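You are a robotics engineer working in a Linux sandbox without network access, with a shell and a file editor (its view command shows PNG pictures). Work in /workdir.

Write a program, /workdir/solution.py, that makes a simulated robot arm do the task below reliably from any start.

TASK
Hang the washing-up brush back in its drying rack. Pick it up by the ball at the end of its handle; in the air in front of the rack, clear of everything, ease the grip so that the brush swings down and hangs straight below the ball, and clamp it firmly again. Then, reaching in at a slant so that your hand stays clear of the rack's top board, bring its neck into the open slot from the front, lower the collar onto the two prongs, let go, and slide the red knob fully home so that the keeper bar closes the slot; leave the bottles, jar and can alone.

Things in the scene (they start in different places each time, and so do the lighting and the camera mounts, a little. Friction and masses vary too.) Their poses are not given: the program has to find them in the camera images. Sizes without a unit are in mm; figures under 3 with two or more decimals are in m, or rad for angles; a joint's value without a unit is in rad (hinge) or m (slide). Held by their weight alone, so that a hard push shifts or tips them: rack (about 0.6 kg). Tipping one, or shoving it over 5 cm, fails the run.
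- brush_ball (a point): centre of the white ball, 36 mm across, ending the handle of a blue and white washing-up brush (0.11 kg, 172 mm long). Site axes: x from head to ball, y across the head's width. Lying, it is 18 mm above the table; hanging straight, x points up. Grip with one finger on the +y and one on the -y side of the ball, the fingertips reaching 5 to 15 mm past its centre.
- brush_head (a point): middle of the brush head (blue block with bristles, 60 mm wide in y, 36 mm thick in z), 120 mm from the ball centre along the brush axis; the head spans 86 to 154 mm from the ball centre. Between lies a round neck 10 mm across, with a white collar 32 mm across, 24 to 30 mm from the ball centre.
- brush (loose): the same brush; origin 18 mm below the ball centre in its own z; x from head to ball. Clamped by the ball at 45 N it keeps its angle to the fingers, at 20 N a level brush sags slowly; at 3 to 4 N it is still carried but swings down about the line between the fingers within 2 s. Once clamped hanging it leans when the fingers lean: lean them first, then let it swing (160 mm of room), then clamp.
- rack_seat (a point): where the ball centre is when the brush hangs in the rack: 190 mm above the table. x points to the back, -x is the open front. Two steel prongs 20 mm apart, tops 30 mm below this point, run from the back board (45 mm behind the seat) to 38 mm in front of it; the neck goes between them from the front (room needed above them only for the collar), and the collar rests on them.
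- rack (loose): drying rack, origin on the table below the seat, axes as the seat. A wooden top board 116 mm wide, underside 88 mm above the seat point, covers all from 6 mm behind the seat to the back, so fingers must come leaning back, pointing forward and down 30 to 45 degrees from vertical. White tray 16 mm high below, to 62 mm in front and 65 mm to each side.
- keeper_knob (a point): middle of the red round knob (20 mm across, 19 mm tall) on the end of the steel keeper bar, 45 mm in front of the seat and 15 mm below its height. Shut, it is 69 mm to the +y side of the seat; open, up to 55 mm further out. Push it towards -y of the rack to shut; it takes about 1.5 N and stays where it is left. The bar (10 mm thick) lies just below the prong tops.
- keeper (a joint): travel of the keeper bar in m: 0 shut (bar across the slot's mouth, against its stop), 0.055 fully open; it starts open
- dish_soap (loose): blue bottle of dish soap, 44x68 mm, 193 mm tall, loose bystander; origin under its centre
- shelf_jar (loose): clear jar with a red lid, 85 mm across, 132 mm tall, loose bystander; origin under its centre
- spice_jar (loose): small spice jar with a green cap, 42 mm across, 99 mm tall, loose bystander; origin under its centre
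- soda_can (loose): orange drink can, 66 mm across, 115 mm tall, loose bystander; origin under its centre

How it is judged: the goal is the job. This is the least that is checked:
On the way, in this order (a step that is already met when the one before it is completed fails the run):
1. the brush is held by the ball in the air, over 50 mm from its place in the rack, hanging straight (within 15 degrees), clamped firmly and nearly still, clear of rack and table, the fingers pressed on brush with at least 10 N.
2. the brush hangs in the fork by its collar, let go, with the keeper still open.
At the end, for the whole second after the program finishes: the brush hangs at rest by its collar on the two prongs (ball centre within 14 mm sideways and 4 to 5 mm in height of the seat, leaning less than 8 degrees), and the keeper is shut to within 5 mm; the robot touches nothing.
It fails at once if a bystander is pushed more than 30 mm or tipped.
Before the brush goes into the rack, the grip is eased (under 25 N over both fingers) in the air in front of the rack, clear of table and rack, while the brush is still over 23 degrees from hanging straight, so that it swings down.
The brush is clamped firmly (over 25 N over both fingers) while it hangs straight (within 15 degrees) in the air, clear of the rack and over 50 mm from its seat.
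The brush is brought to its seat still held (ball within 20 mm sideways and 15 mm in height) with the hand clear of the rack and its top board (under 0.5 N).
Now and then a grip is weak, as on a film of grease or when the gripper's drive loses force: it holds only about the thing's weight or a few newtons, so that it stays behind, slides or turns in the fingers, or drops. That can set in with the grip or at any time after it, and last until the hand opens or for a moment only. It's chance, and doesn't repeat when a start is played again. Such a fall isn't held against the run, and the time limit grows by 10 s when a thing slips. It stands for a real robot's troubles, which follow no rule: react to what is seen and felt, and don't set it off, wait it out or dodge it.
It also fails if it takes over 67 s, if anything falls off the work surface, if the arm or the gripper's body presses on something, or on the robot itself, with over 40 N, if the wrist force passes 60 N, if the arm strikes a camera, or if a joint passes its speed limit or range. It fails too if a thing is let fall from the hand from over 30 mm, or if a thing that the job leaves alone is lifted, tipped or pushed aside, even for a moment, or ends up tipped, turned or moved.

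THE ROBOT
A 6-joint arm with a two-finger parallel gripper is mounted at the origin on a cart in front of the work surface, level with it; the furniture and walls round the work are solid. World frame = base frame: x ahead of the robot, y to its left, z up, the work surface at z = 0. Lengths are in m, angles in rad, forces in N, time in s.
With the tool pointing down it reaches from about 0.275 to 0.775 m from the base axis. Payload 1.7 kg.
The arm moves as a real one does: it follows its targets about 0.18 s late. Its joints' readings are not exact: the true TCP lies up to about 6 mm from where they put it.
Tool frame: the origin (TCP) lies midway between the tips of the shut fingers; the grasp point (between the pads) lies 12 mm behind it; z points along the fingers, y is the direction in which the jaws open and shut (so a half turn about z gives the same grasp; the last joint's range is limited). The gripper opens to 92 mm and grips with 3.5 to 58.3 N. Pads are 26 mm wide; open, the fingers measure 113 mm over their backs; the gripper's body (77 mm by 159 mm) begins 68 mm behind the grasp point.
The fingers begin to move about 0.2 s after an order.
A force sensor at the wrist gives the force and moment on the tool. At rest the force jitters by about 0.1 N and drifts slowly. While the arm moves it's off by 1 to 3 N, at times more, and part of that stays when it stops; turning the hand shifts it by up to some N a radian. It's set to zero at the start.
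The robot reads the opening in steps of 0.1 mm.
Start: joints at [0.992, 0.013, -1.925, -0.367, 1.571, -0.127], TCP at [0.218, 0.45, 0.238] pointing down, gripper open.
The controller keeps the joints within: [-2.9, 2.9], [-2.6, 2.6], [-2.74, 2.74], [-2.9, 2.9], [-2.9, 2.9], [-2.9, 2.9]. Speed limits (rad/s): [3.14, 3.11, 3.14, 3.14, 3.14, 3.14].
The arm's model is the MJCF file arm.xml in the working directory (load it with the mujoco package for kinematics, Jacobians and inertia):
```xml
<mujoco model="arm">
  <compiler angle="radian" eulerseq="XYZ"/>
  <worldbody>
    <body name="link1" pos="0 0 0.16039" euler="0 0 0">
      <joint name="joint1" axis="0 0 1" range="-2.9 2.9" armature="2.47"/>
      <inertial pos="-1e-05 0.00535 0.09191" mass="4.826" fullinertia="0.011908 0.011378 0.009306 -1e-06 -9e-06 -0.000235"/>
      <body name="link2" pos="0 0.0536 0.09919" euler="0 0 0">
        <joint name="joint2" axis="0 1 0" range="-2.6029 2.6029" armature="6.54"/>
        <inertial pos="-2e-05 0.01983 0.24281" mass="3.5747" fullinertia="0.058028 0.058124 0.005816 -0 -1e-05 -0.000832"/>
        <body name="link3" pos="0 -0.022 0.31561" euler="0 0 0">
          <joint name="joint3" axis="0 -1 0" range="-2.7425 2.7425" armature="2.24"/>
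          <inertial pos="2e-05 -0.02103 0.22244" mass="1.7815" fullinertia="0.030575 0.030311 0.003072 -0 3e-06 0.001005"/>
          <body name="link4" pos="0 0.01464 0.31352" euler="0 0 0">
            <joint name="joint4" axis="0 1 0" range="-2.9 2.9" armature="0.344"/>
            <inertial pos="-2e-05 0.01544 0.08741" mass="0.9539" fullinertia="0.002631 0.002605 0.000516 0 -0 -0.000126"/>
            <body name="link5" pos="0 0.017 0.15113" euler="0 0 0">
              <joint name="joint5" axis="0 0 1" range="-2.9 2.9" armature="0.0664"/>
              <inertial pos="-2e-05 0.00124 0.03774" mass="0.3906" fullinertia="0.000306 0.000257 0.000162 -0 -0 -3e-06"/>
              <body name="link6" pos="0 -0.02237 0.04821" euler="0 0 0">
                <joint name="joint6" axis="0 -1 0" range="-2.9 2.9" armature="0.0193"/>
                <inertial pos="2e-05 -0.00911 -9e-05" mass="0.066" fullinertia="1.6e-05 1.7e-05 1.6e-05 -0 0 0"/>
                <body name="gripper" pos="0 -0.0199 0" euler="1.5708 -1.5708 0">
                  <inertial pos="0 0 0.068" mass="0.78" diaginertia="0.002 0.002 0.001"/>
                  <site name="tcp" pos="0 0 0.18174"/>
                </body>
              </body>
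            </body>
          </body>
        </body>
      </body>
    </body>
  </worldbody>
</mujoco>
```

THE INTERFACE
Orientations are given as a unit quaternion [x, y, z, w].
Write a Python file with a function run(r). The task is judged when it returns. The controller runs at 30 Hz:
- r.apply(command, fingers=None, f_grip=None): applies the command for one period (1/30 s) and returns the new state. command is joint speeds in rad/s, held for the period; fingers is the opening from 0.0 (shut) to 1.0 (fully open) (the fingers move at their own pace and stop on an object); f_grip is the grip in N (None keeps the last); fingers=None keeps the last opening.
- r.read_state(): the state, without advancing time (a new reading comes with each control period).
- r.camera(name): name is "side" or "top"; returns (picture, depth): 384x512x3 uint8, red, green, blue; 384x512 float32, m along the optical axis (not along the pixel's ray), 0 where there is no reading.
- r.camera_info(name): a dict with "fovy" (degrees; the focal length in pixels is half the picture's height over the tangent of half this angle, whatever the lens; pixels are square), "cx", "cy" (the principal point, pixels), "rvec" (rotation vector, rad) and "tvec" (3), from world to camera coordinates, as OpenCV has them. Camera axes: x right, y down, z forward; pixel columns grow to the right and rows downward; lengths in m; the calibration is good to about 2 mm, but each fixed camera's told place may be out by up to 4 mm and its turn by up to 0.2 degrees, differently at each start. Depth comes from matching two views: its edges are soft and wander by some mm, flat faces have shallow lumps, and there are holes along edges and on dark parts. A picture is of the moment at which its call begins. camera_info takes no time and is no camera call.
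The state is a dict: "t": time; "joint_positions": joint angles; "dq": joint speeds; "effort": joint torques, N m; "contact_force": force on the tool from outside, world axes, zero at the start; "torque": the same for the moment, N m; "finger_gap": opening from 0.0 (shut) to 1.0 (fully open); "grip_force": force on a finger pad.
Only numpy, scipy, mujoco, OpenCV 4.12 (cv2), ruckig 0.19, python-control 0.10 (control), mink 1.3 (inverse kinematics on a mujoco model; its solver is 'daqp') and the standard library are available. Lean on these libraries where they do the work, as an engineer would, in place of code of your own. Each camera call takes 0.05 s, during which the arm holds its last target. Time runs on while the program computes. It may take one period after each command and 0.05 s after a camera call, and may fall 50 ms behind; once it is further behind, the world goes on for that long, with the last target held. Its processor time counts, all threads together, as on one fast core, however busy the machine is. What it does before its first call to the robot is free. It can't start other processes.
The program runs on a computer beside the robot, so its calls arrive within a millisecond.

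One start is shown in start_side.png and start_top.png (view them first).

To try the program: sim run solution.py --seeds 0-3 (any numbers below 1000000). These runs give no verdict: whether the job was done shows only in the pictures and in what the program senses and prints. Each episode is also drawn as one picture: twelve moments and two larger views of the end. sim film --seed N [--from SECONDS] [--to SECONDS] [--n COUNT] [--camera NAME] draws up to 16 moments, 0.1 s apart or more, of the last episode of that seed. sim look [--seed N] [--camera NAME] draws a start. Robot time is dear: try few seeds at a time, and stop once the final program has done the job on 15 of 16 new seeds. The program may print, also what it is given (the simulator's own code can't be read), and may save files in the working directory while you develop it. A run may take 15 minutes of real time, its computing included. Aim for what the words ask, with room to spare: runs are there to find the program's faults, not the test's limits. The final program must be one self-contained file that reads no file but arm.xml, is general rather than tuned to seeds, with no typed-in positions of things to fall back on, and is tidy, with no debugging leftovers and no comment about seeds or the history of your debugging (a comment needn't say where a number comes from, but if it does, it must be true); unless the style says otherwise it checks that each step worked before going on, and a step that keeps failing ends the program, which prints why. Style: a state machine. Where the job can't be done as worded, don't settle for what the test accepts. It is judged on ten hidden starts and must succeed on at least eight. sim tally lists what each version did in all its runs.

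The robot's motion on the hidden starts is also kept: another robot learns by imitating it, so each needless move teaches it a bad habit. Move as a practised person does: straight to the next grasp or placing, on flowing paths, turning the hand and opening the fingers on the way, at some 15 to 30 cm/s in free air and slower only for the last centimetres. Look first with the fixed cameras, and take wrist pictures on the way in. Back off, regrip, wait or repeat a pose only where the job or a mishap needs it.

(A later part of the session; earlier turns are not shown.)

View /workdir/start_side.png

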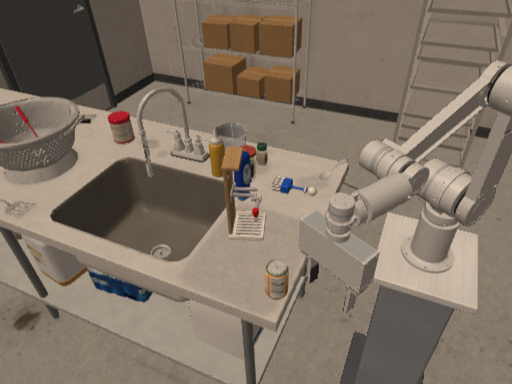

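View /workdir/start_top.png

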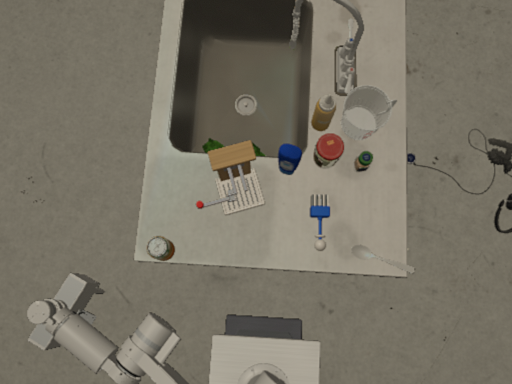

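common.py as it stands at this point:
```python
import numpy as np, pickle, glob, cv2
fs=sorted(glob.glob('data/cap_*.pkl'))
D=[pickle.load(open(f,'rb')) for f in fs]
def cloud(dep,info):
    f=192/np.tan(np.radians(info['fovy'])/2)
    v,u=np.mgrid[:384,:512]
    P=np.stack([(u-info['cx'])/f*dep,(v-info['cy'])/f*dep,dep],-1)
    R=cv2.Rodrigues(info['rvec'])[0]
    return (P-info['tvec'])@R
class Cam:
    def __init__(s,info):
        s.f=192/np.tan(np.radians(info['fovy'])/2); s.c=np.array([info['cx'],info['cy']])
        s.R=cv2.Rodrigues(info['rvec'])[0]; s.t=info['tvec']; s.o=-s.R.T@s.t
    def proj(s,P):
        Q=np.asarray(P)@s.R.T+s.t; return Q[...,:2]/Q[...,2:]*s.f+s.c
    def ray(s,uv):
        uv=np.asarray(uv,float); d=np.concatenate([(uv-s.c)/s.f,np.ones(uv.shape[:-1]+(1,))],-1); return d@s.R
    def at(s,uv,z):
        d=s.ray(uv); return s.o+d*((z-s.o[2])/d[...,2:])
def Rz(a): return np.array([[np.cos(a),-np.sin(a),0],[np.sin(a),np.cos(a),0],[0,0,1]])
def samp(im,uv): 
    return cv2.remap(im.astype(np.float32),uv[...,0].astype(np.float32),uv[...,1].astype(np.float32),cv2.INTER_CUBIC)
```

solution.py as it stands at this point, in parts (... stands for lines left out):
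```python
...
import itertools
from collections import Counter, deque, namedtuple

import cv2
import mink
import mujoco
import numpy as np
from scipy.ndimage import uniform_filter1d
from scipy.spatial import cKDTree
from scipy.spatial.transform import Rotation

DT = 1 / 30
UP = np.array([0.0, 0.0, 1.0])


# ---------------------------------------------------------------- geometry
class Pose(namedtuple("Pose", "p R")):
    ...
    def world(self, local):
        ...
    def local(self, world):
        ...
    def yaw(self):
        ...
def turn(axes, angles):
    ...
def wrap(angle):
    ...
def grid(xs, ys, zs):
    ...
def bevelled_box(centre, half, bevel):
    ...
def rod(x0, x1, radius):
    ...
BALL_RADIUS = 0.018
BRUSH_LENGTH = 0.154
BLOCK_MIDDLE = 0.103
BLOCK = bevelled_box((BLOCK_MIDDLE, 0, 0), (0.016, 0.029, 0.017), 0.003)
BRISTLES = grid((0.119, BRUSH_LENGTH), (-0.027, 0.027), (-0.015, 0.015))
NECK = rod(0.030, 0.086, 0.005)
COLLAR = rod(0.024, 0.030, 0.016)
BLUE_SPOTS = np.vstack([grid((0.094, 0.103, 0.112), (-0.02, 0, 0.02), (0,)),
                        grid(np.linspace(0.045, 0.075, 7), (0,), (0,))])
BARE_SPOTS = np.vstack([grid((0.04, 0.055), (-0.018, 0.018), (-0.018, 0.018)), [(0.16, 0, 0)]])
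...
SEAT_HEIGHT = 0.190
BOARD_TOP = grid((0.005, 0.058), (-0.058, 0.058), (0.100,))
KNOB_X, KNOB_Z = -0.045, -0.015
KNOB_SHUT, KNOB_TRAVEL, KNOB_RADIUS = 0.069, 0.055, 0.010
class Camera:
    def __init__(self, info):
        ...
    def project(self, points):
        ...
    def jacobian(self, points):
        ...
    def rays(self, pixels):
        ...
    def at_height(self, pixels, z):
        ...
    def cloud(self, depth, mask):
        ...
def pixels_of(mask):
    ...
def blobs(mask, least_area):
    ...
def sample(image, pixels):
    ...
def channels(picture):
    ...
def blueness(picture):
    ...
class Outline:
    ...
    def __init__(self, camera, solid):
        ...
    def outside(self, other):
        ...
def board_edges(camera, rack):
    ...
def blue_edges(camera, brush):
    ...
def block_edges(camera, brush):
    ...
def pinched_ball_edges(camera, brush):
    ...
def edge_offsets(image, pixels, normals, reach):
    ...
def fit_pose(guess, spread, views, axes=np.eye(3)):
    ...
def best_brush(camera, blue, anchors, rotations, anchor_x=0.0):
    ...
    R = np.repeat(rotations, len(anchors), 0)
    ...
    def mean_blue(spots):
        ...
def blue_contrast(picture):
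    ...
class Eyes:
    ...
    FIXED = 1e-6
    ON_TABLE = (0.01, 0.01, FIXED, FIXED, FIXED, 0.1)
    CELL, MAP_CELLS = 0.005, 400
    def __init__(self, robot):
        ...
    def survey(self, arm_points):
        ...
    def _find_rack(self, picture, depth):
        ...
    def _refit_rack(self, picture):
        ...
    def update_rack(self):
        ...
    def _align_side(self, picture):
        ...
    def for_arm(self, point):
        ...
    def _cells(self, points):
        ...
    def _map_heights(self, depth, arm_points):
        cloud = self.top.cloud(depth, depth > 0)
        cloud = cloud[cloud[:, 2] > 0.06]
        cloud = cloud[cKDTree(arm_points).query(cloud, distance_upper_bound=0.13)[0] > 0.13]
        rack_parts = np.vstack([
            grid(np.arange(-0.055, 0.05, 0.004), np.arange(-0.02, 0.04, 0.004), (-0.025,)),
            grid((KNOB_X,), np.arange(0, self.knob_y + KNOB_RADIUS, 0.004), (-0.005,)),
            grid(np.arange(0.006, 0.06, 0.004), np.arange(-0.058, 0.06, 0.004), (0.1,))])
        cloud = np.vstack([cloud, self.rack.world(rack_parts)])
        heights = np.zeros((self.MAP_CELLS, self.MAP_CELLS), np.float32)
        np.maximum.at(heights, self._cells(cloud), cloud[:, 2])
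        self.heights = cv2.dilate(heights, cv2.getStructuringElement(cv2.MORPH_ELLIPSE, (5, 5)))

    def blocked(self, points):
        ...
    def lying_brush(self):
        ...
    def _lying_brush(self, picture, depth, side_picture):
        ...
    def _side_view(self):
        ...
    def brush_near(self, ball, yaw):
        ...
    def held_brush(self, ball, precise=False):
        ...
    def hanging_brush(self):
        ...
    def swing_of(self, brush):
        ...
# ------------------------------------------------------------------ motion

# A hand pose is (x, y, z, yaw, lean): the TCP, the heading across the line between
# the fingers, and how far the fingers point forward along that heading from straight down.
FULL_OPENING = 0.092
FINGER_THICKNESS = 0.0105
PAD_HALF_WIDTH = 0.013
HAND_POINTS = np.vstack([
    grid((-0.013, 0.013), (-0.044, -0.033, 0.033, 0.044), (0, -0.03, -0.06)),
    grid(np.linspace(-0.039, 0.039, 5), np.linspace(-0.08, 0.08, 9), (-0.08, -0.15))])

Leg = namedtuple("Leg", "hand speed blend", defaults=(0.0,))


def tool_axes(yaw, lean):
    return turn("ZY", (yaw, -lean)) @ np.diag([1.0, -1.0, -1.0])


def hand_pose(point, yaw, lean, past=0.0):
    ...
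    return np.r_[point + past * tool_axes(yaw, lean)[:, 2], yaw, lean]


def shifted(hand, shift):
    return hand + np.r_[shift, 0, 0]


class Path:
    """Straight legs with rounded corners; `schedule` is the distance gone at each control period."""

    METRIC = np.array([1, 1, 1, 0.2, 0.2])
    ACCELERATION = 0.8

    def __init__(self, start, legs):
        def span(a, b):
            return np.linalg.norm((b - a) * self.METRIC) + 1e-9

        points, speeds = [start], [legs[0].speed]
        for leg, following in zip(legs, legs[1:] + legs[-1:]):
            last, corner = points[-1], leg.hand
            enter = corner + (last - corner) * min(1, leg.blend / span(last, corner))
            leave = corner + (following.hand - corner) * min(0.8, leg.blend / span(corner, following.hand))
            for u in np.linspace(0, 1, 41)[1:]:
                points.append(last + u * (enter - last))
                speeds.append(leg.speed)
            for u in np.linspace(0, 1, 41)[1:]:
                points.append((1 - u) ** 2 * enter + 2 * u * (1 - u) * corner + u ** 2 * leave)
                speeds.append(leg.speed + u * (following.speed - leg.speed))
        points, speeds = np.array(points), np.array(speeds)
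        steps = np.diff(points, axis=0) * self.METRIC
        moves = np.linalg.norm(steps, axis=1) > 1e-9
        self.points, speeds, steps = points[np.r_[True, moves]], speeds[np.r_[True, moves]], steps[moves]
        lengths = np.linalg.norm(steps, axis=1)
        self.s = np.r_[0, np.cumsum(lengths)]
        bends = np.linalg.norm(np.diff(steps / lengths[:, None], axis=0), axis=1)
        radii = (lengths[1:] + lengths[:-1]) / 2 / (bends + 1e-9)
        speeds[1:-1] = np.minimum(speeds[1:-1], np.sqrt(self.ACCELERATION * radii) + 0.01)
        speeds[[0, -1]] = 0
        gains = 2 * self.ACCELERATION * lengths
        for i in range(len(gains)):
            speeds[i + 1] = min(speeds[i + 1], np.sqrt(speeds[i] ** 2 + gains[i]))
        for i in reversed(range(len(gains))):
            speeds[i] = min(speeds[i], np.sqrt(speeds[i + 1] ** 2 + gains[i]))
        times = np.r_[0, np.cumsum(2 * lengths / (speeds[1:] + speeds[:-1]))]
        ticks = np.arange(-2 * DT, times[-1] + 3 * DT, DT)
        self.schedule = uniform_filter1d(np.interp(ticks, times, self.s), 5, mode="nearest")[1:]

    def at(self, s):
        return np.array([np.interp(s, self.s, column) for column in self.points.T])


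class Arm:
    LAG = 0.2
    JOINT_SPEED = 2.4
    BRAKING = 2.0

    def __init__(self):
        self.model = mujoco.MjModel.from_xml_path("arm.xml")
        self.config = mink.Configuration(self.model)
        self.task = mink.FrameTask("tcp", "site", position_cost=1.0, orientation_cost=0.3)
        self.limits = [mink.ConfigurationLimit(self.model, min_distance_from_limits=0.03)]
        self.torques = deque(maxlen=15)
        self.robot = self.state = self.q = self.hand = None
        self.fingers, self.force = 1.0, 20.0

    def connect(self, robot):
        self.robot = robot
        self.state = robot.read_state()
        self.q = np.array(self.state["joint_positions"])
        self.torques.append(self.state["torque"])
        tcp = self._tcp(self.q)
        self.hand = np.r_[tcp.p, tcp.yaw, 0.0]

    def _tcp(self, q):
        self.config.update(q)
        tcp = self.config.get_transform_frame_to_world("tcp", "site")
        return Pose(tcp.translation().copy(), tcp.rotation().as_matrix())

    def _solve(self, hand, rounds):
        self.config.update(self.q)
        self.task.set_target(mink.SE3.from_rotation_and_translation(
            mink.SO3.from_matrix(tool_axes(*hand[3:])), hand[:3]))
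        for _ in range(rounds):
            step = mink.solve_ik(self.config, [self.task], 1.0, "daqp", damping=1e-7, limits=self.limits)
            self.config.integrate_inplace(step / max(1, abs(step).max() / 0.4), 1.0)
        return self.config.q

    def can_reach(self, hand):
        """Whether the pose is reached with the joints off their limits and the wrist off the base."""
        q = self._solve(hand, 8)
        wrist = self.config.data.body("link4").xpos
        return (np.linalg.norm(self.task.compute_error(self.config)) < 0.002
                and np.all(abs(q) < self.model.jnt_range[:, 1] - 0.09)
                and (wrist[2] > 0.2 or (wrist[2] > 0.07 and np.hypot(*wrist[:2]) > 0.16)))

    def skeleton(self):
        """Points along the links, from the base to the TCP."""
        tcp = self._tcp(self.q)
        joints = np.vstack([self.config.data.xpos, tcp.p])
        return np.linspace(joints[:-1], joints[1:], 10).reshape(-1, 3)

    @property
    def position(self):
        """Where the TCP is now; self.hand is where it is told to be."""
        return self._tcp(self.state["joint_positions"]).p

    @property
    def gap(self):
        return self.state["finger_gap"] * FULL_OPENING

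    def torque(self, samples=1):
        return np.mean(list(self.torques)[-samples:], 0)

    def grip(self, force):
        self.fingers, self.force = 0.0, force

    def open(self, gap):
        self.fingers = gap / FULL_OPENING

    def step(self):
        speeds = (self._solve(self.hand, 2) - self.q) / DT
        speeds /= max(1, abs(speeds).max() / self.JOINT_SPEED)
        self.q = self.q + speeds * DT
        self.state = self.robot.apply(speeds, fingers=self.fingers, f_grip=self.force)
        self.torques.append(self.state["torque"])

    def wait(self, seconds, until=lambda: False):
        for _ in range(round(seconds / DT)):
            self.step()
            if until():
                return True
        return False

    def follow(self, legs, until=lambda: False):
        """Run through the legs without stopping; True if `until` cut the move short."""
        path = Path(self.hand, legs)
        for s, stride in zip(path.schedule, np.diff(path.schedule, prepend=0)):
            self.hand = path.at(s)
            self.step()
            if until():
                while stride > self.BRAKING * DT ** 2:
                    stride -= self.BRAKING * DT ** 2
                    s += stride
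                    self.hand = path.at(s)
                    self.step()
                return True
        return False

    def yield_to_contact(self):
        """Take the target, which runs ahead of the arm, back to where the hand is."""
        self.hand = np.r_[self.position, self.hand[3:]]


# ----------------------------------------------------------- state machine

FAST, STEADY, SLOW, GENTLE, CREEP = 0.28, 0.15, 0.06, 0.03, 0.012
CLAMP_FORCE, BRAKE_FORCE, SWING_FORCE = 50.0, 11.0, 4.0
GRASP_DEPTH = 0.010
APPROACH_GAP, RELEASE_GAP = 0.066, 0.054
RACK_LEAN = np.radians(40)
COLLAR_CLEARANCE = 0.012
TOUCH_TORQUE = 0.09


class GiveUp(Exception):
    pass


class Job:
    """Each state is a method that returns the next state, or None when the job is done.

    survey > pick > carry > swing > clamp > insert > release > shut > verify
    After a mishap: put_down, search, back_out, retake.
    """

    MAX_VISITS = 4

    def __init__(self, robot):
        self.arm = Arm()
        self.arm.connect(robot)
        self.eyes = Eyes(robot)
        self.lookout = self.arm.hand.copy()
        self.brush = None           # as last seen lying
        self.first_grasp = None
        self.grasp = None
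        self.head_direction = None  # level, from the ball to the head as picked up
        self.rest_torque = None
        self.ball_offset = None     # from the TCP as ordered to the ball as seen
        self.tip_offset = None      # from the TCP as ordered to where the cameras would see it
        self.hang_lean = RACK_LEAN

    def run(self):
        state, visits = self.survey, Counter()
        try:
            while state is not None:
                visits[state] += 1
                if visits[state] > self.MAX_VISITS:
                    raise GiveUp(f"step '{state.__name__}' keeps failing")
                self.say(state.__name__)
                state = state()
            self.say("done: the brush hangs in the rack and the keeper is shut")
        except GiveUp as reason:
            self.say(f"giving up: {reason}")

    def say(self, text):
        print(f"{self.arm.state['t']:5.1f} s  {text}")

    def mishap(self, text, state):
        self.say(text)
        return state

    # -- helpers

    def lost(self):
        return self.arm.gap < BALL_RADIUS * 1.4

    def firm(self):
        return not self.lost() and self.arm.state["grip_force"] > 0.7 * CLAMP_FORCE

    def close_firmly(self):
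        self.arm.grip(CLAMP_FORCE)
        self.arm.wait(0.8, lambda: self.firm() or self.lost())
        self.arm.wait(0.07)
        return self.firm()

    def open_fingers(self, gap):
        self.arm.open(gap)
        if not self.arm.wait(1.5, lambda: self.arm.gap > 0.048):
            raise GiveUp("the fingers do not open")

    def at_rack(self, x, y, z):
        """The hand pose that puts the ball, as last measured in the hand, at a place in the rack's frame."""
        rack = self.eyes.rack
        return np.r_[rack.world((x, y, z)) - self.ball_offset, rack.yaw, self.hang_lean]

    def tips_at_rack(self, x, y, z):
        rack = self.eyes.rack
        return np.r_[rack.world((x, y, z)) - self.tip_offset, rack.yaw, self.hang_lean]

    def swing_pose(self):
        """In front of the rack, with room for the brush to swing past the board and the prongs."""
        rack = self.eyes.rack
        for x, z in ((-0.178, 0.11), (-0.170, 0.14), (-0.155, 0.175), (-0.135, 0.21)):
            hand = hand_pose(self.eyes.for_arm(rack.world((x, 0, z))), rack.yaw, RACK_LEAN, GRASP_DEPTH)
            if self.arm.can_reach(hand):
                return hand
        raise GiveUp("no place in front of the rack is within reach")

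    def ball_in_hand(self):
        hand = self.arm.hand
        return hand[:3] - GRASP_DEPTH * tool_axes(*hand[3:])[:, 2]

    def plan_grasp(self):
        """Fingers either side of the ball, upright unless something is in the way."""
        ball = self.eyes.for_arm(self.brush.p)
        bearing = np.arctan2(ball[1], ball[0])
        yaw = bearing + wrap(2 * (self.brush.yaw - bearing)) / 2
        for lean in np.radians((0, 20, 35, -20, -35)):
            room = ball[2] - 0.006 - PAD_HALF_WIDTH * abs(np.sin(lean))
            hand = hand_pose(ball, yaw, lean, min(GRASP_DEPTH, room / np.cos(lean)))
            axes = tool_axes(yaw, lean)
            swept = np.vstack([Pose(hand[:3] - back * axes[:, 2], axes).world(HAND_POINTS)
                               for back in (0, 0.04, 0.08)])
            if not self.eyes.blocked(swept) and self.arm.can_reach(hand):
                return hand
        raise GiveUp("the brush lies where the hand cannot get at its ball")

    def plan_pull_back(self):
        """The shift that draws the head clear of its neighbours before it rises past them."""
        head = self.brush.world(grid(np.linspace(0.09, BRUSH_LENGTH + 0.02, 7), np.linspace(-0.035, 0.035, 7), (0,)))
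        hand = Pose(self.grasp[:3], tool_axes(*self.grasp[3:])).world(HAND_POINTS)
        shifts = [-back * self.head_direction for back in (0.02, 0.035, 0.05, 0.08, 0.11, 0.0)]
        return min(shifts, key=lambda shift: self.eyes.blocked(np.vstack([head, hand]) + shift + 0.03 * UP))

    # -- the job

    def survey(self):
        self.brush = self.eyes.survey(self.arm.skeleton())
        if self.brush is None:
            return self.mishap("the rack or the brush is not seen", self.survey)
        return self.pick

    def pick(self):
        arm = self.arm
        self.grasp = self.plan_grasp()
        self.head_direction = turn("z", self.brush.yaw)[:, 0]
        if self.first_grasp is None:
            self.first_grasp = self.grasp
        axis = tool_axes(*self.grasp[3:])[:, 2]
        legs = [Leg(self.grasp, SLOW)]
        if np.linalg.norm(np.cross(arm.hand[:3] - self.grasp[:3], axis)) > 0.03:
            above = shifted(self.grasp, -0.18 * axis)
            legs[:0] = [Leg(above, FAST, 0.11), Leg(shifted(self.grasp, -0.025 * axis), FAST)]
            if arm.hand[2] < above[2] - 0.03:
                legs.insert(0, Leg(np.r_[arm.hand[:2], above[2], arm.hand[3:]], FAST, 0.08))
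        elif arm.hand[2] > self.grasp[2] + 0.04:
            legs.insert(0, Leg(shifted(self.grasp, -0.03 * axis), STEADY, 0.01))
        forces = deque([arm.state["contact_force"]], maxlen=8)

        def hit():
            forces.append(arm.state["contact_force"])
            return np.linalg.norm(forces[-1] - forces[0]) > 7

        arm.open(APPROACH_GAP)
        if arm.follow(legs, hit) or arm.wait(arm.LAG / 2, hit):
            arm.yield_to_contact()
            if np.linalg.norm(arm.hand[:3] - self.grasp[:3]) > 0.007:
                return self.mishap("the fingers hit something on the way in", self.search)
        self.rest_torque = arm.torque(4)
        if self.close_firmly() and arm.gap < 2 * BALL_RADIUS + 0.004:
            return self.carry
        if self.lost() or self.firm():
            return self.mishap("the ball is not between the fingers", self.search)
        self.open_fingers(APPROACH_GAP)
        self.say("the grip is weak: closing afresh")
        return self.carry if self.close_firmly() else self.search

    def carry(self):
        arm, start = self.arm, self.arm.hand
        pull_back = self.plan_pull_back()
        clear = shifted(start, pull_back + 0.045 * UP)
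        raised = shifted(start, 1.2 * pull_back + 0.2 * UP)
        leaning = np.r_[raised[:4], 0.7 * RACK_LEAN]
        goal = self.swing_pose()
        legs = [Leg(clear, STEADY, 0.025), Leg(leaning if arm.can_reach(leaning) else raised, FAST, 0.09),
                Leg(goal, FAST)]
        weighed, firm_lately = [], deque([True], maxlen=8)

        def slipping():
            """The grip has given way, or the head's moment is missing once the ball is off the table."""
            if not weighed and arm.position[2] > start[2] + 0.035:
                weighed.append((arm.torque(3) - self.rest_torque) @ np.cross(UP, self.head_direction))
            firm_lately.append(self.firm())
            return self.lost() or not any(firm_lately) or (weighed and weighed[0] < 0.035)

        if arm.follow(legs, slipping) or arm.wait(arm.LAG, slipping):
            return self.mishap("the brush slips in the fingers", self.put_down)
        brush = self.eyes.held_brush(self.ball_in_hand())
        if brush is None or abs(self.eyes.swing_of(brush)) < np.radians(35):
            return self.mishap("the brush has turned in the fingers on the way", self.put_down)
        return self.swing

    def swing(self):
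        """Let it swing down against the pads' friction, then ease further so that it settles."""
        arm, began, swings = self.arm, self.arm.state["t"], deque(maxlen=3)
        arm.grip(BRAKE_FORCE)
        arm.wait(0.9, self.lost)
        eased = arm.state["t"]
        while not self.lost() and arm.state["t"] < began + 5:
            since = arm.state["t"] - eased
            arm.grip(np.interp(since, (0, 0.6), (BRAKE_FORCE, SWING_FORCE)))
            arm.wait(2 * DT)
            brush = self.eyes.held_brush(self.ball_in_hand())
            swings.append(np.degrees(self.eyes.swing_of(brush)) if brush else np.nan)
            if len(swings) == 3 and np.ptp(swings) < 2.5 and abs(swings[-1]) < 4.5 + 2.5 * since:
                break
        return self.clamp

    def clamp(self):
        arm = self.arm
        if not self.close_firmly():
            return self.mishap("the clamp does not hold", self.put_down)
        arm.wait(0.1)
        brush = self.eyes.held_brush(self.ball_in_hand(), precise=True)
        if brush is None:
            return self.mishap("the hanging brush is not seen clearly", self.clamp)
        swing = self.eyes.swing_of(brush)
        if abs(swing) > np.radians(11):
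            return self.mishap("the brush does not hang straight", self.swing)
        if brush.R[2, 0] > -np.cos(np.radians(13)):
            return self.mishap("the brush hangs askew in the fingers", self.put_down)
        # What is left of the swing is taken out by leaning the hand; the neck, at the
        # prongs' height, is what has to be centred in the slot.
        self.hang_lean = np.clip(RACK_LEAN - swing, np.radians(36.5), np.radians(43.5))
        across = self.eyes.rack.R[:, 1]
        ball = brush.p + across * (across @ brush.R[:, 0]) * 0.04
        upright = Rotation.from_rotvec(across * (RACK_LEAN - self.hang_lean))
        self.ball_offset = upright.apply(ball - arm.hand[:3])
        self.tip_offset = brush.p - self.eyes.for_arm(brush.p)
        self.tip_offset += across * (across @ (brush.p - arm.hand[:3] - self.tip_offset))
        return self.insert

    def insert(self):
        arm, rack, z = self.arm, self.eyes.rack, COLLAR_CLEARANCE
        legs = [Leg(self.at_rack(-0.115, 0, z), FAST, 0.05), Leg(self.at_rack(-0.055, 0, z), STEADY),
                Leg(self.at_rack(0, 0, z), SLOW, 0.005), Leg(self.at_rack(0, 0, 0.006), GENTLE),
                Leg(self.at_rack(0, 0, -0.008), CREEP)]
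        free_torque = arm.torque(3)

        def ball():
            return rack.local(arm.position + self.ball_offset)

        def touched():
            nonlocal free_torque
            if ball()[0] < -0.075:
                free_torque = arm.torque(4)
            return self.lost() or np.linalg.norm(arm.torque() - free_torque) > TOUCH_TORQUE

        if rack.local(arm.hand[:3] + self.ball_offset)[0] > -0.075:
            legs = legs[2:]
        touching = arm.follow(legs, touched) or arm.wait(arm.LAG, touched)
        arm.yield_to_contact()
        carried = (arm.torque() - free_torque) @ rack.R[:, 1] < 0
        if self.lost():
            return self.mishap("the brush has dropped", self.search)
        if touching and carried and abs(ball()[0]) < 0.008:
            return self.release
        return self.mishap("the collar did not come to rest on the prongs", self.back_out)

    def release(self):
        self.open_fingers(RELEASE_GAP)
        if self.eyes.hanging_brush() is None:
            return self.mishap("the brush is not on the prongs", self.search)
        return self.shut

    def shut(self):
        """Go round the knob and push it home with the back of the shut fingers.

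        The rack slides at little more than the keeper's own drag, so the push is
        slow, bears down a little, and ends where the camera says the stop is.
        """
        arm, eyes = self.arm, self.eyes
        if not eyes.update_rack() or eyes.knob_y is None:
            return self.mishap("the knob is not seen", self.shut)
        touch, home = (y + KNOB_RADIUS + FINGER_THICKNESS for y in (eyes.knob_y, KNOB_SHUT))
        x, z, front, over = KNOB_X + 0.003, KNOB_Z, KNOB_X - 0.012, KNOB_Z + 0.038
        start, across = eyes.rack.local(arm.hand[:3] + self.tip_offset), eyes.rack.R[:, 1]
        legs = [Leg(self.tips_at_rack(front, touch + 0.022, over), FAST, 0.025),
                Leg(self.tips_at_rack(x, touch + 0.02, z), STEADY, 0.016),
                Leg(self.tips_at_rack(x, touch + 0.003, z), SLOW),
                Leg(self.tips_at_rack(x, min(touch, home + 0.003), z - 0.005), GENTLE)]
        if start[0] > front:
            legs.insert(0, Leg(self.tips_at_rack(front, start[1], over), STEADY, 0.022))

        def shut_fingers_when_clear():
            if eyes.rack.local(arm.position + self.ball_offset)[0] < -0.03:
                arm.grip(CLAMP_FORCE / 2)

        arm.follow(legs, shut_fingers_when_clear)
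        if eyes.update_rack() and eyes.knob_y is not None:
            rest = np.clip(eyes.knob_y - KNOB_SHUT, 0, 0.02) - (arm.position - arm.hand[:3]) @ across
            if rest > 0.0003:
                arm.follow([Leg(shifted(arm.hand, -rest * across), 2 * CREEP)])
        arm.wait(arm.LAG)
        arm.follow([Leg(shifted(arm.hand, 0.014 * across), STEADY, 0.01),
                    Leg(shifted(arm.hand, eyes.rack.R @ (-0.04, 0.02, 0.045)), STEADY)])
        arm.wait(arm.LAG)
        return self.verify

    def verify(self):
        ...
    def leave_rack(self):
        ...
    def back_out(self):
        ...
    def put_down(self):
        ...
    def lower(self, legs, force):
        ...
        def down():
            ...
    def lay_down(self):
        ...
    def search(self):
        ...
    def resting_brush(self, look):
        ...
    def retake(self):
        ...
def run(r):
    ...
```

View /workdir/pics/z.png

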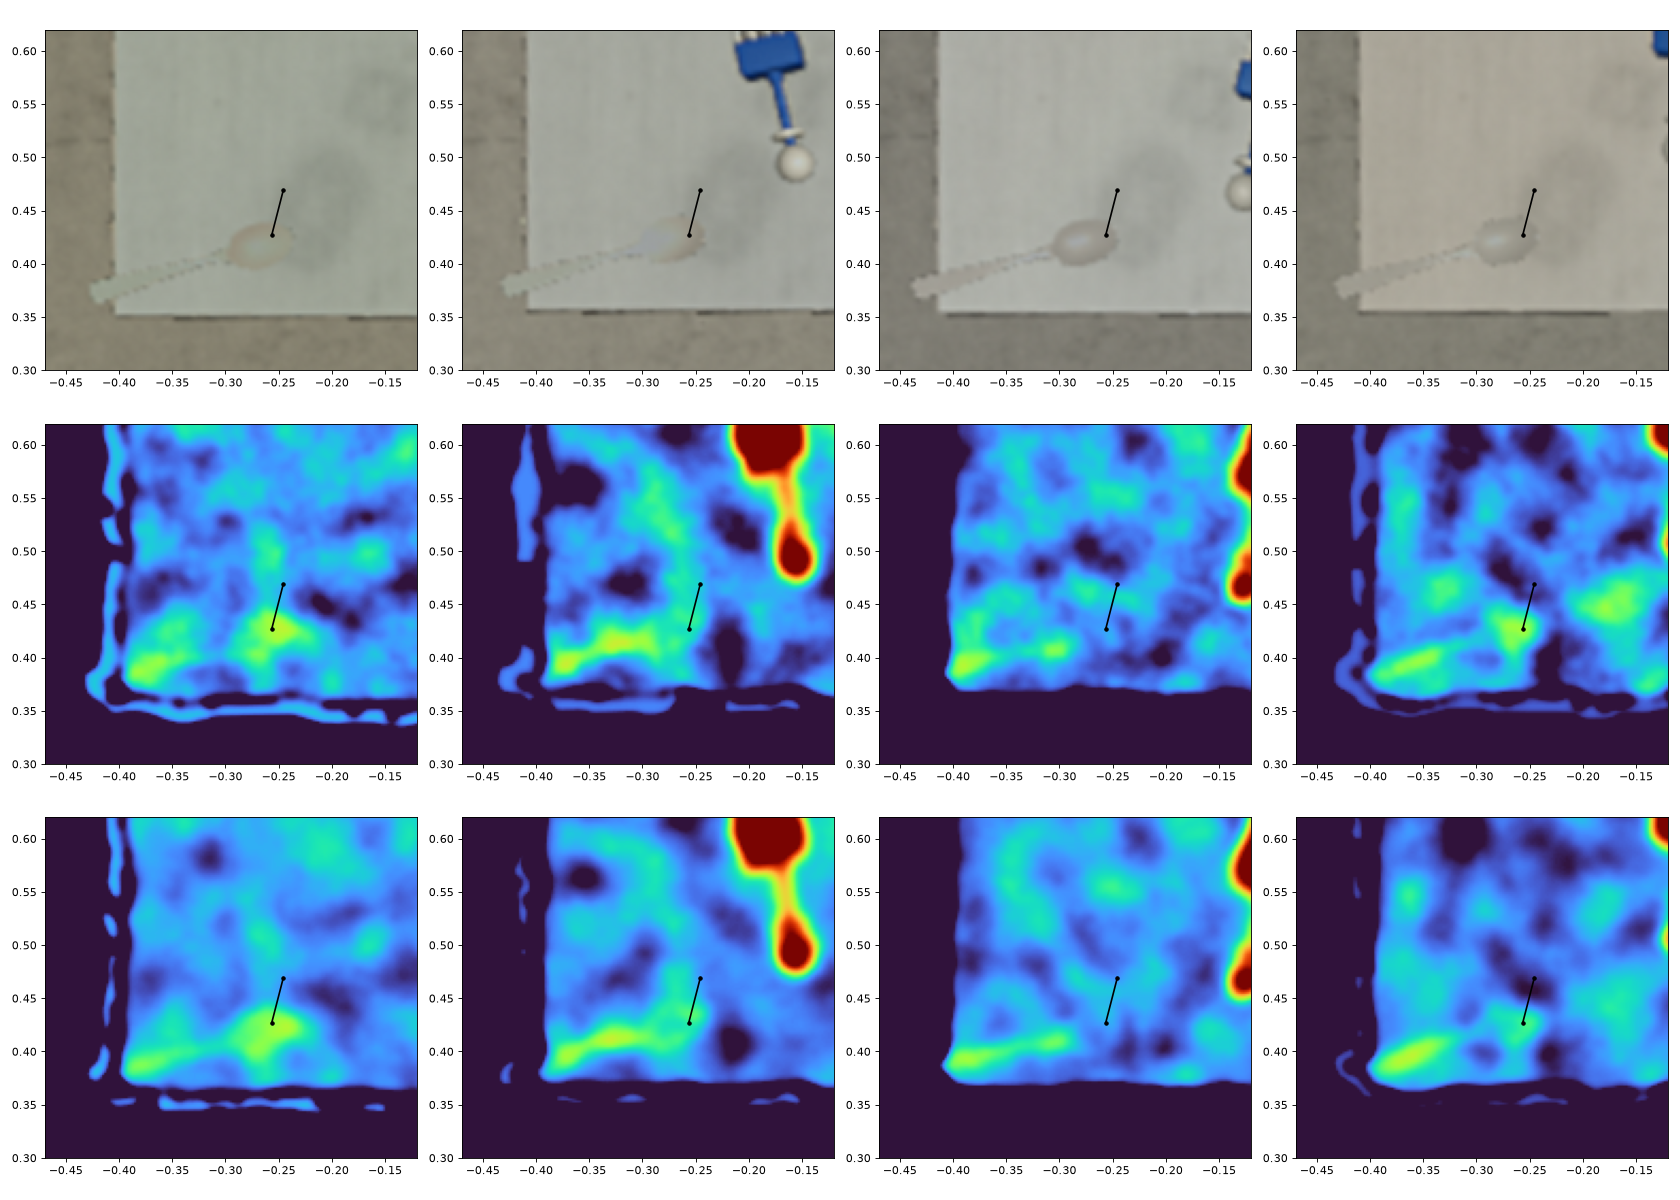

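```bash
cd /workdir; cat > e3.py <<'E'
exec(open('ed.py').read())
rep("from scipy.spatial import cKDTree\n","")
between("        cloud = self.top.cloud(depth, depth > 0)","        rack_parts",'''        not_arm = np.ones(depth.shape, np.uint8)
        for u, v in np.round(self.top.project(arm_points)).astype(int).tolist():
            cv2.circle(not_arm, (u, v), 60, 0, -1)
        cloud = self.top.cloud(depth, not_arm > 0)
        cloud = cloud[cloud[:, 2] > 0.06]
''')
rep('''        rack_parts = np.vstack([
''','''        rack_parts = np.vstack([
            grid(np.arange(-0.058, 0.06, 0.004), np.arange(-0.06, 0.061, 0.004), (0.016 - SEAT_HEIGHT,)),
''')
between("HAND_POINTS = np.vstack([","Leg = namedtuple","\n")
rep('''class Path:''','''def hand_points(hand, gap):
    """Points on the fingers and on the gripper's body."""
    half = np.array([gap / 2, gap / 2 + FINGER_THICKNESS])
    return Pose(hand[:3], tool_axes(*hand[3:])).world(np.vstack([
        grid((-PAD_HALF_WIDTH, PAD_HALF_WIDTH), np.r_[-half, half], (0, -0.03, -0.06)),
        grid(np.linspace(-0.039, 0.039, 5), np.linspace(-0.08, 0.08, 9), (-0.08, -0.15))]))


class Path:''')
between('''        """Take the target, which''',"\n\n# ------",'''        """Take the target, which runs ahead of the arm, back to where the hand is."""
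        back = self.position - self.hand[:3]
        for share in (0.5, 0.3, 0.2):
            self.hand = shifted(self.hand, share * back)
            self.step()
''')
rep('''        arm.yield_to_contact()
        carried = (arm.torque() - free_torque) @ rack.R[:, 1] < 0
''','''        carried = (arm.torque() - free_torque) @ rack.R[:, 1] < 0
        arm.yield_to_contact()
''')
rep("APPROACH_GAP, RELEASE_GAP = 0.066, 0.054","WIDE_GAP, NARROW_GAP = 0.066, 0.052")
s=s.replace("APPROACH_GAP","WIDE_GAP").replace("RELEASE_GAP","NARROW_GAP")
rep("self.arm.gap > 0.048","self.arm.gap > 0.047")
rep("MAX_VISITS = 4","MAX_VISITS = 5")
rep("(0, 0.6), (BRAKE_FORCE, SWING_FORCE))","(0, 0.6, 1.2, 1.6), (BRAKE_FORCE, SWING_FORCE, SWING_FORCE, LEAST_FORCE))")
rep("CLAMP_FORCE, BRAKE_FORCE, SWING_FORCE = 50.0, 11.0, 4.0","CLAMP_FORCE, BRAKE_FORCE, SWING_FORCE, LEAST_FORCE = 50.0, 11.0, 4.0, 3.5")
rep('''        arm.wait(0.1)
        brush =''','''        arm.wait(arm.LAG)
        brush =''')
rep('''        self.grasp = None
''','''        self.grasp = None
        self.gaps = (WIDE_GAP, NARROW_GAP)
''')
between("    def plan_grasp(self):","    # -- the job",'''    def plan_grasp(self):
        """Hand pose and opening: upright and wide, unless something is in the way."""
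        ball = self.eyes.for_arm(self.brush.p)
        bearing = np.arctan2(ball[1], ball[0])
        yaw = bearing + wrap(2 * (self.brush.yaw - bearing)) / 2
        options = []
        for lean, gap in itertools.product(np.radians((0, 20, 35, -20, -35)), self.gaps):
            room = ball[2] - 0.006 - PAD_HALF_WIDTH * abs(np.sin(lean))
            hand = hand_pose(ball, yaw, lean, min(GRASP_DEPTH, room / np.cos(lean)))
            if self.arm.can_reach(hand):
                approach = (hand_pose(hand[:3], yaw, lean, -back) for back in (0, 0.04, 0.08))
                options.append((sum(self.eyes.blocked(hand_points(h, gap)) for h in approach), hand, gap))
                if options[-1][0] == 0:
                    break
        blocked, hand, gap = min(options, key=lambda option: option[0], default=(np.inf, None, None))
        if blocked > 6:
            raise GiveUp("the brush lies where the hand cannot get at its ball")
        return hand, gap

    def way_is_clear(self, start, end, carried=np.zeros((0, 3))):
        """Whether the hand, and any points it carries, pass well above everything."""
        return not any(
            self.eyes.blocked(np.vstack([hand_points(hand, WIDE_GAP),
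                                         Pose(hand[:3], tool_axes(*hand[3:])).world(carried)]) - 0.02 * UP)
            for hand in np.linspace(start, end, 7)[1:-1])

    def plan_approach(self):
        """Over to above the ball and down the fingers' line."""
        hand, grasp = self.arm.hand, self.grasp
        axis = tool_axes(*grasp[3:])[:, 2]
        # Beside a brush that has been dropped there may be things too low for the height map.
        last_speed = SLOW if self.first_grasp is None else GENTLE
        legs = [Leg(shifted(grasp, -0.028 * axis), FAST, 0.01), Leg(grasp, last_speed)]
        if np.linalg.norm(np.cross(hand[:3] - grasp[:3], axis)) < 0.03:
            return legs if hand[2] > grasp[2] + 0.04 else legs[1:]
        for height in (0.18, 0.25, 0.32):
            above = shifted(grasp, -height * axis)
            risen = np.r_[hand[:2], max(hand[2], above[2]), hand[3:]]
            if self.way_is_clear(risen, above):
                break
        rise = [Leg(risen, FAST, 0.08)] if risen[2] > hand[2] + 0.01 else []
        return rise + [Leg(above, FAST, 0.11)] + legs

    def plan_carry(self):
        """Draw the head clear of its neighbours, rise past them, and lean on the way to the rack."""
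        start, goal = self.arm.hand, self.swing_pose()
        head = self.brush.world(grid(np.linspace(0.09, BRUSH_LENGTH + 0.02, 7), np.linspace(-0.035, 0.035, 7), (0,)))
        both = np.vstack([head, hand_points(start, 2 * BALL_RADIUS)]) + 0.03 * UP
        back = min((-distance * self.head_direction for distance in (0.02, 0.035, 0.05, 0.08, 0.11, 0.0)),
                   key=lambda shift: self.eyes.blocked(both + shift))
        carried = Pose(start[:3], tool_axes(*start[3:])).local(head)
        for height, lean in itertools.product((0.2, 0.27, 0.34), (0.7 * RACK_LEAN, start[4])):
            raised = np.r_[start[:3] + 1.2 * back + height * UP, start[3], lean]
            if self.arm.can_reach(raised) and self.way_is_clear(raised, goal, carried):
                break
        return [Leg(shifted(start, back + 0.045 * UP), STEADY, 0.025), Leg(raised, FAST, 0.09), Leg(goal, FAST)]

''')
between("        self.grasp = self.plan_grasp()","        forces = deque",'''        self.grasp, gap = self.plan_grasp()
        legs = self.plan_approach()
        self.head_direction = turn("z", self.brush.yaw)[:, 0]
        if self.first_grasp is None:
            self.first_grasp = self.grasp
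''')
rep("        arm.open(WIDE_GAP)\n","        arm.open(gap)\n")
rep("forces[0]) > 7","forces[0]) > 6")
rep('''> 0.007:
                return''','''> 0.005:
                self.gaps = (NARROW_GAP,) if gap == WIDE_GAP else (WIDE_GAP, NARROW_GAP)
                arm.follow([Leg(shifted(arm.hand, 0.035 * UP), STEADY)])
                return''')
rep('''        self.open_fingers(WIDE_GAP)
        self.say''','''        self.open_fingers(gap)
        self.say''')
between("        pull_back = self.plan_pull_back()","        weighed, firm","        legs = self.plan_carry()\n")
rep("self.open_fingers(NARROW_GAP if legs else WIDE_GAP)","self.open_fingers(NARROW_GAP if legs else self.gaps[0])")
open('solution.py','w').write(s)
E
python e3.py; cat > t4.py <<'E'
from common import D
from solution import *
import time
np.set_printoptions(precision=3,suppress=True,linewidth=200)
class Fake:
    def __init__(s,d): s.d=d; s.st=dict(d['state'])
    def camera_info(s,n): return s.d[n+'_info']
    def camera(s,n): return s.d[n][0]
    def read_state(s): return s.st
for d in D:
    j=Job(Fake(d)); j.survey(); t1=time.process_time()
    j.grasp,gap=j.plan_grasp(); j.head_direction=turn('z',j.brush.yaw)[:,0]; a=j.plan_approach(); j.arm.hand=j.grasp; c=j.plan_carry()
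    print('%.3f'%(time.process_time()-t1),gap,j.grasp,len(a),a[0].hand[2].round(2),c[1].hand,c[2].hand)
E
python t4.py
i=0; for c in "12:'carry',1.2,'weak'" "14:'swing',1.0,'drop',0.35" "15:'insert',1.6,'drop',0.35" "16:'insert',0.6,'drop',0.35"; do i=$((i+1)); (cat solution.py devtail.py inj.py; echo "WEAK=mk(${c#*:})") > dev$i.py; sim run dev$i.py --seeds ${c%%:*} > out$i.txt 2>&1 & done; wait; cat out[1-4].txt
```

```text
0.063 0.066 [ 0.461 -0.077  0.008  0.049  0.   ] 3 0.19 [ 0.419 -0.079  0.208  0.049  0.   ] [0.462 0.111 0.292 0.595 0.698]
0.056 0.066 [ 0.493 -0.154  0.008 -0.23   0.   ] 3 0.19 [ 0.469 -0.149  0.208 -0.23   0.489] [0.436 0.078 0.292 0.34  0.698]
0.062 0.066 [ 0.465 -0.126  0.008  0.229  0.   ] 3 0.19 [ 0.442 -0.132  0.208  0.229  0.489] [0.435 0.042 0.292 0.492 0.698]
0.049 0.066 [ 0.504 -0.105  0.008  0.036  0.   ] 3 0.19 [ 0.462 -0.107  0.208  0.036  0.489] [0.45  0.079 0.292 0.312 0.698]
0.062 0.066 [ 0.458 -0.081  0.008  0.371  0.   ] 3 0.19 [ 0.435 -0.089  0.208  0.371  0.489] [0.463 0.103 0.292 0.332 0.698]
0.049 0.066 [ 0.461 -0.13   0.008 -0.46   0.   ] 3 0.19 [ 0.439 -0.119  0.208 -0.46   0.489] [0.463 0.123 0.292 0.395 0.698]
0.049 0.066 [ 0.5   -0.178  0.008  0.295  0.   ] 3 0.19 [ 0.46  -0.191  0.208  0.295  0.489] [0.451 0.136 0.292 0.38  0.698]
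0.049 0.066 [ 0.481 -0.099  0.008  0.178  0.   ] 3 0.19 [ 0.422 -0.11   0.208  0.178  0.489] [0.451 0.067 0.292 0.426 0.698]
seed 12: ran (27.33 s)
  peaks (forces smoothed over 0.04 s; joint_speed as a share of its limit): {'wrist_N': 9.01, 'joint_speed': 0.39}
  printed:
      0.0 s  survey
          lying (array([448. , -96.7,  18. ]), array([22.3, -0. , -0. ])) [1.0, 1.0] rack [593.1 205.7 190. ] 20.7 shift [-0.8 -0.2]
      0.0 s  pick
      4.0 s  carry
          INJECT weak at 5.2 [-258.3 -219.6   -6.2]
      5.6 s  the brush slips in the fingers
      5.6 s  put_down
     11.4 s  search
          near (array([ 384.4, -119.3,   18. ]), np.float64(22.25632358602426)) [1.0]
          near (array([ 384.5, -119.5,   18. ]), np.float64(22.358005027315347)) [1.0]
     12.2 s  pick
     13.5 s  carry
          held 16.0:128 off [-2.5 -0.  -4.4] side -1.3 [1.0] gap 34.5
     16.0 s  swing
     17.9 s  clamp
          held 16.0:128 17.1:6 17.2:9 17.3:9 17.4:7 17.5:9 17.6:7 17.8:5 17.9:5 18.2:7 off [-4.5  5.5 -1.1] side 2.2 [1.0, 0.93] gap 34.5
     18.2 s  insert
     20.7 s  release
          hanging -0.2 [0.42] ball by arm [ 0.1 -0.1  5.4]
     21.0 s  shut
          rack moved [0. 0. 0.] -0.0 deg knob 111.0
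          rack moved [ 0.  -0.1  0. ] 0.1 deg knob 75.0
     25.9 s  verify
          rack moved [ 0.3 -0.8  0. ] 0.2 deg knob 69.7
          hanging 0.9 [0.39] ball by arm [-90.2 111.   31.9]
     25.9 s  done: the brush hangs in the rack and the keeper is shut
    data/run_1799217127_8617.pkl
seed 12 drawn, picture: /workdir/pics/film_22_12.png
1 run
seed 14: stopped at 12.68 s: the force at the wrist passed 60 N (12.68 s)
  peaks (forces smoothed over 0.04 s; joint_speed as a share of its limit): {'wrist_N': 64.95, 'joint_speed': 0.32}
  printed:
      0.0 s  survey
          lying (array([472.9, -84. ,  18. ]), array([-1.9, -0. ,  0. ])) [1.0, 1.0] rack [620.2 145.  190. ] 32.7 shift [-0.4 -0.6]
      0.0 s  pick
      4.1 s  carry
          held 6.4:130 off [ 4.8 -0.  -3.2] side 0.2 [1.0] gap 34.5
      6.4 s  swing
          INJECT drop at 7.4 [-171.1   -0.7  102.7]
      8.1 s  clamp
      8.3 s  the clamp does not hold
      8.3 s  put_down
      8.3 s  search
          lying (array([ 467. , -248.4,   18. ]), array([102.9,   0. ,   0.7])) [0.96, 0.56] rack [620.2 145.  190. ] 32.6 shift [-0.4 -0.6]
          lying (array([ 467.1, -248.4,   18. ]), array([103. ,  -0.2,   0.7])) [0.97, 0.65] rack [620.2 145.  190. ] 32.7 shift [-0.4 -0.6]
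      9.2 s  pick
seed 14 drawn, picture: /workdir/pics/film_24_14.png
1 run
seed 15: ran (22.77 s, 0.39 s of it while the program computed)
  peaks (forces smoothed over 0.04 s; joint_speed as a share of its limit): {'wrist_N': 3.19, 'joint_speed': 0.39}
  printed:
      0.0 s  survey
          lying (array([442.6, -91.6,  18. ]), array([-2.8, -0. ,  0. ])) [1.0, 1.0] rack [616.2 191.8 190. ] 18.6 shift [0.4 1.2]
      0.0 s  pick
      4.3 s  carry
          held 6.7:126 off [-1.2 -0.  -3.7] side -8.5 [0.79] gap 34.5
      6.7 s  swing
      8.6 s  clamp
          held 6.7:126 7.8:6 7.9:9 8.0:9 8.1:7 8.2:9 8.3:7 8.4:5 8.6:5 8.9:7 off [-1.3  4.5 -0.7] side 1.5 [1.0, 1.0] gap 34.5
      8.9 s  insert
          INJECT drop at 10.5 [-29.1  -5.5   5.3]
     10.8 s  the collar did not come to rest on the prongs
     10.8 s  back_out
          rack moved [-0. -0.  0.] 0.0 deg knob 114.4
     12.7 s  clamp
          held 6.7:126 7.8:6 7.9:9 8.0:9 8.1:7 8.2:9 8.3:7 8.4:5 8.6:5 8.9:7 13.1:5 off [  3.3   4.5 -10. ] side 0.8 [1.0, 0.71] gap 33.5
     13.1 s  insert
     15.8 s  release
          hanging 0.5 [0.44] ball by arm [ 0.4 -0.   1.8]
     16.1 s  shut
          rack moved [-0.  0.  0.] -0.0 deg knob 114.3
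          rack moved [ 0.  -0.5  0. ] 0.4 deg knob 75.8
     21.2 s  verify
          rack moved [ 0.1 -0.5  0. ] 0.2 deg knob 69.4
          hanging 0.8 [0.41] ball by arm [-83.8 109.1  22.8]
     21.2 s  done: the brush hangs in the rack and the keeper is shut
    data/run_1799217131_3841.pkl
seed 15 drawn, picture: /workdir/pics/film_25_15.png
1 run
seed 16: ran (40.23 s, 0.24 s of it while the program computed)
  peaks (forces smoothed over 0.04 s; joint_speed as a share of its limit): {'wrist_N': 4.66, 'joint_speed': 0.54}
  printed:
      0.0 s  survey
          lying (array([428.7, -78.5,  18. ]), array([-26.4,   0. ,   0. ])) [1.0, 1.0] rack [605.8 144.1 190. ] 23.9 shift [-1.5 -0.3]
      0.0 s  pick
      4.4 s  carry
          held 6.8:129 off [-1.6 -0.  -1. ] side 0.7 [1.0] gap 34.5
      6.8 s  swing
      8.8 s  clamp
          held 6.8:129 7.8:-9 7.9:-8 8.1:-9 8.2:-8 8.3:-8 8.4:-8 8.5:-4 8.6:-4 8.8:-4 9.1:-4 off [-4.7  1.  -6. ] side 4.1 [0.98, 1.0] gap 34.5
      9.1 s  insert
          INJECT drop at 9.7 [-151.7   -4.1   82.5]
     10.5 s  the brush has dropped
     10.5 s  search
          hanging None [0.56] ball by arm [-180.4    3.2  104.6]
          lying (array([348.4, 258.4,  27.8]), array([-40. ,  -0.5,  90.2])) [0.97, 1.0] rack [605.8 144.1 190. ] 23.9 shift [-1.5 -0.3]
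          lying (array([348.3, 258.4,  27.8]), array([-40. ,  -0.5,  90.2])) [0.99, 1.0] rack [605.8 144.1 190. ] 23.9 shift [-1.5 -0.3]
     12.9 s  pick
     16.4 s  carry
     17.1 s  the brush slips in the fingers
     17.1 s  put_down
     18.9 s  search
          near None [0.35]
          lying None [1.0] rack [605.8 144.1 190. ] 23.9 shift [-1.5 -0.3]
          lying (array([330.7, 268. ,  26.5]), array([-38.1,  -0.9,  90.2])) [0.98, 0.98] rack [605.8 144.1 190. ] 23.9 shift [-1.5 -0.3]
          lying (array([330.7, 267.9,  26.4]), array([-38.1,  -1. ,  90.1])) [0.98, 0.98] rack [605.8 144.1 190. ] 23.9 shift [-1.5 -0.3]
     22.2 s  pick
     25.3 s  carry
     27.9 s  swing
     29.8 s  clamp
          held 6.8:129 7.8:-9 7.9:-8 8.1:-9 8.2:-8 8.3:-8 8.4:-8 8.5:-4 8.6:-4 8.8:-4 9.1:-4 27.9:94 29.0:-6 29.1:-12 29.2:-12 29.3:-12 29.4:-12 29.5:-6 29.7:-6 29.8:-6 30.1:-6 off [-7.   2.   1.6] side 1.4 [0.63, 0.71] gap 34.5
     30.1 s  insert
     33.0 s  release
          hanging None [0.52] ball by arm [ 0.4 -0.2  0.1]
     33.3 s  the brush is not on the prongs
     33.3 s  search
          hanging None [0.48] ball by arm [-183.     3.9  111.4]
          lying None [1.0] rack [605.8 144.1 190. ] 23.9 shift [-1.5 -0.3]
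          lying None [1.0] rack [605.8 144.1 190. ] 23.9 shift [-1.5 -0.3]
          lying None [1.0] rack [605.8 144.  190. ] 23.9 shift [-1.5 -0.3]
     38.8 s  giving up: the brush is nowhere to be seen
    data/run_1799217157_34592.pkl
seed 16 drawn, picture: /workdir/pics/film_23_16.png
1 run
```

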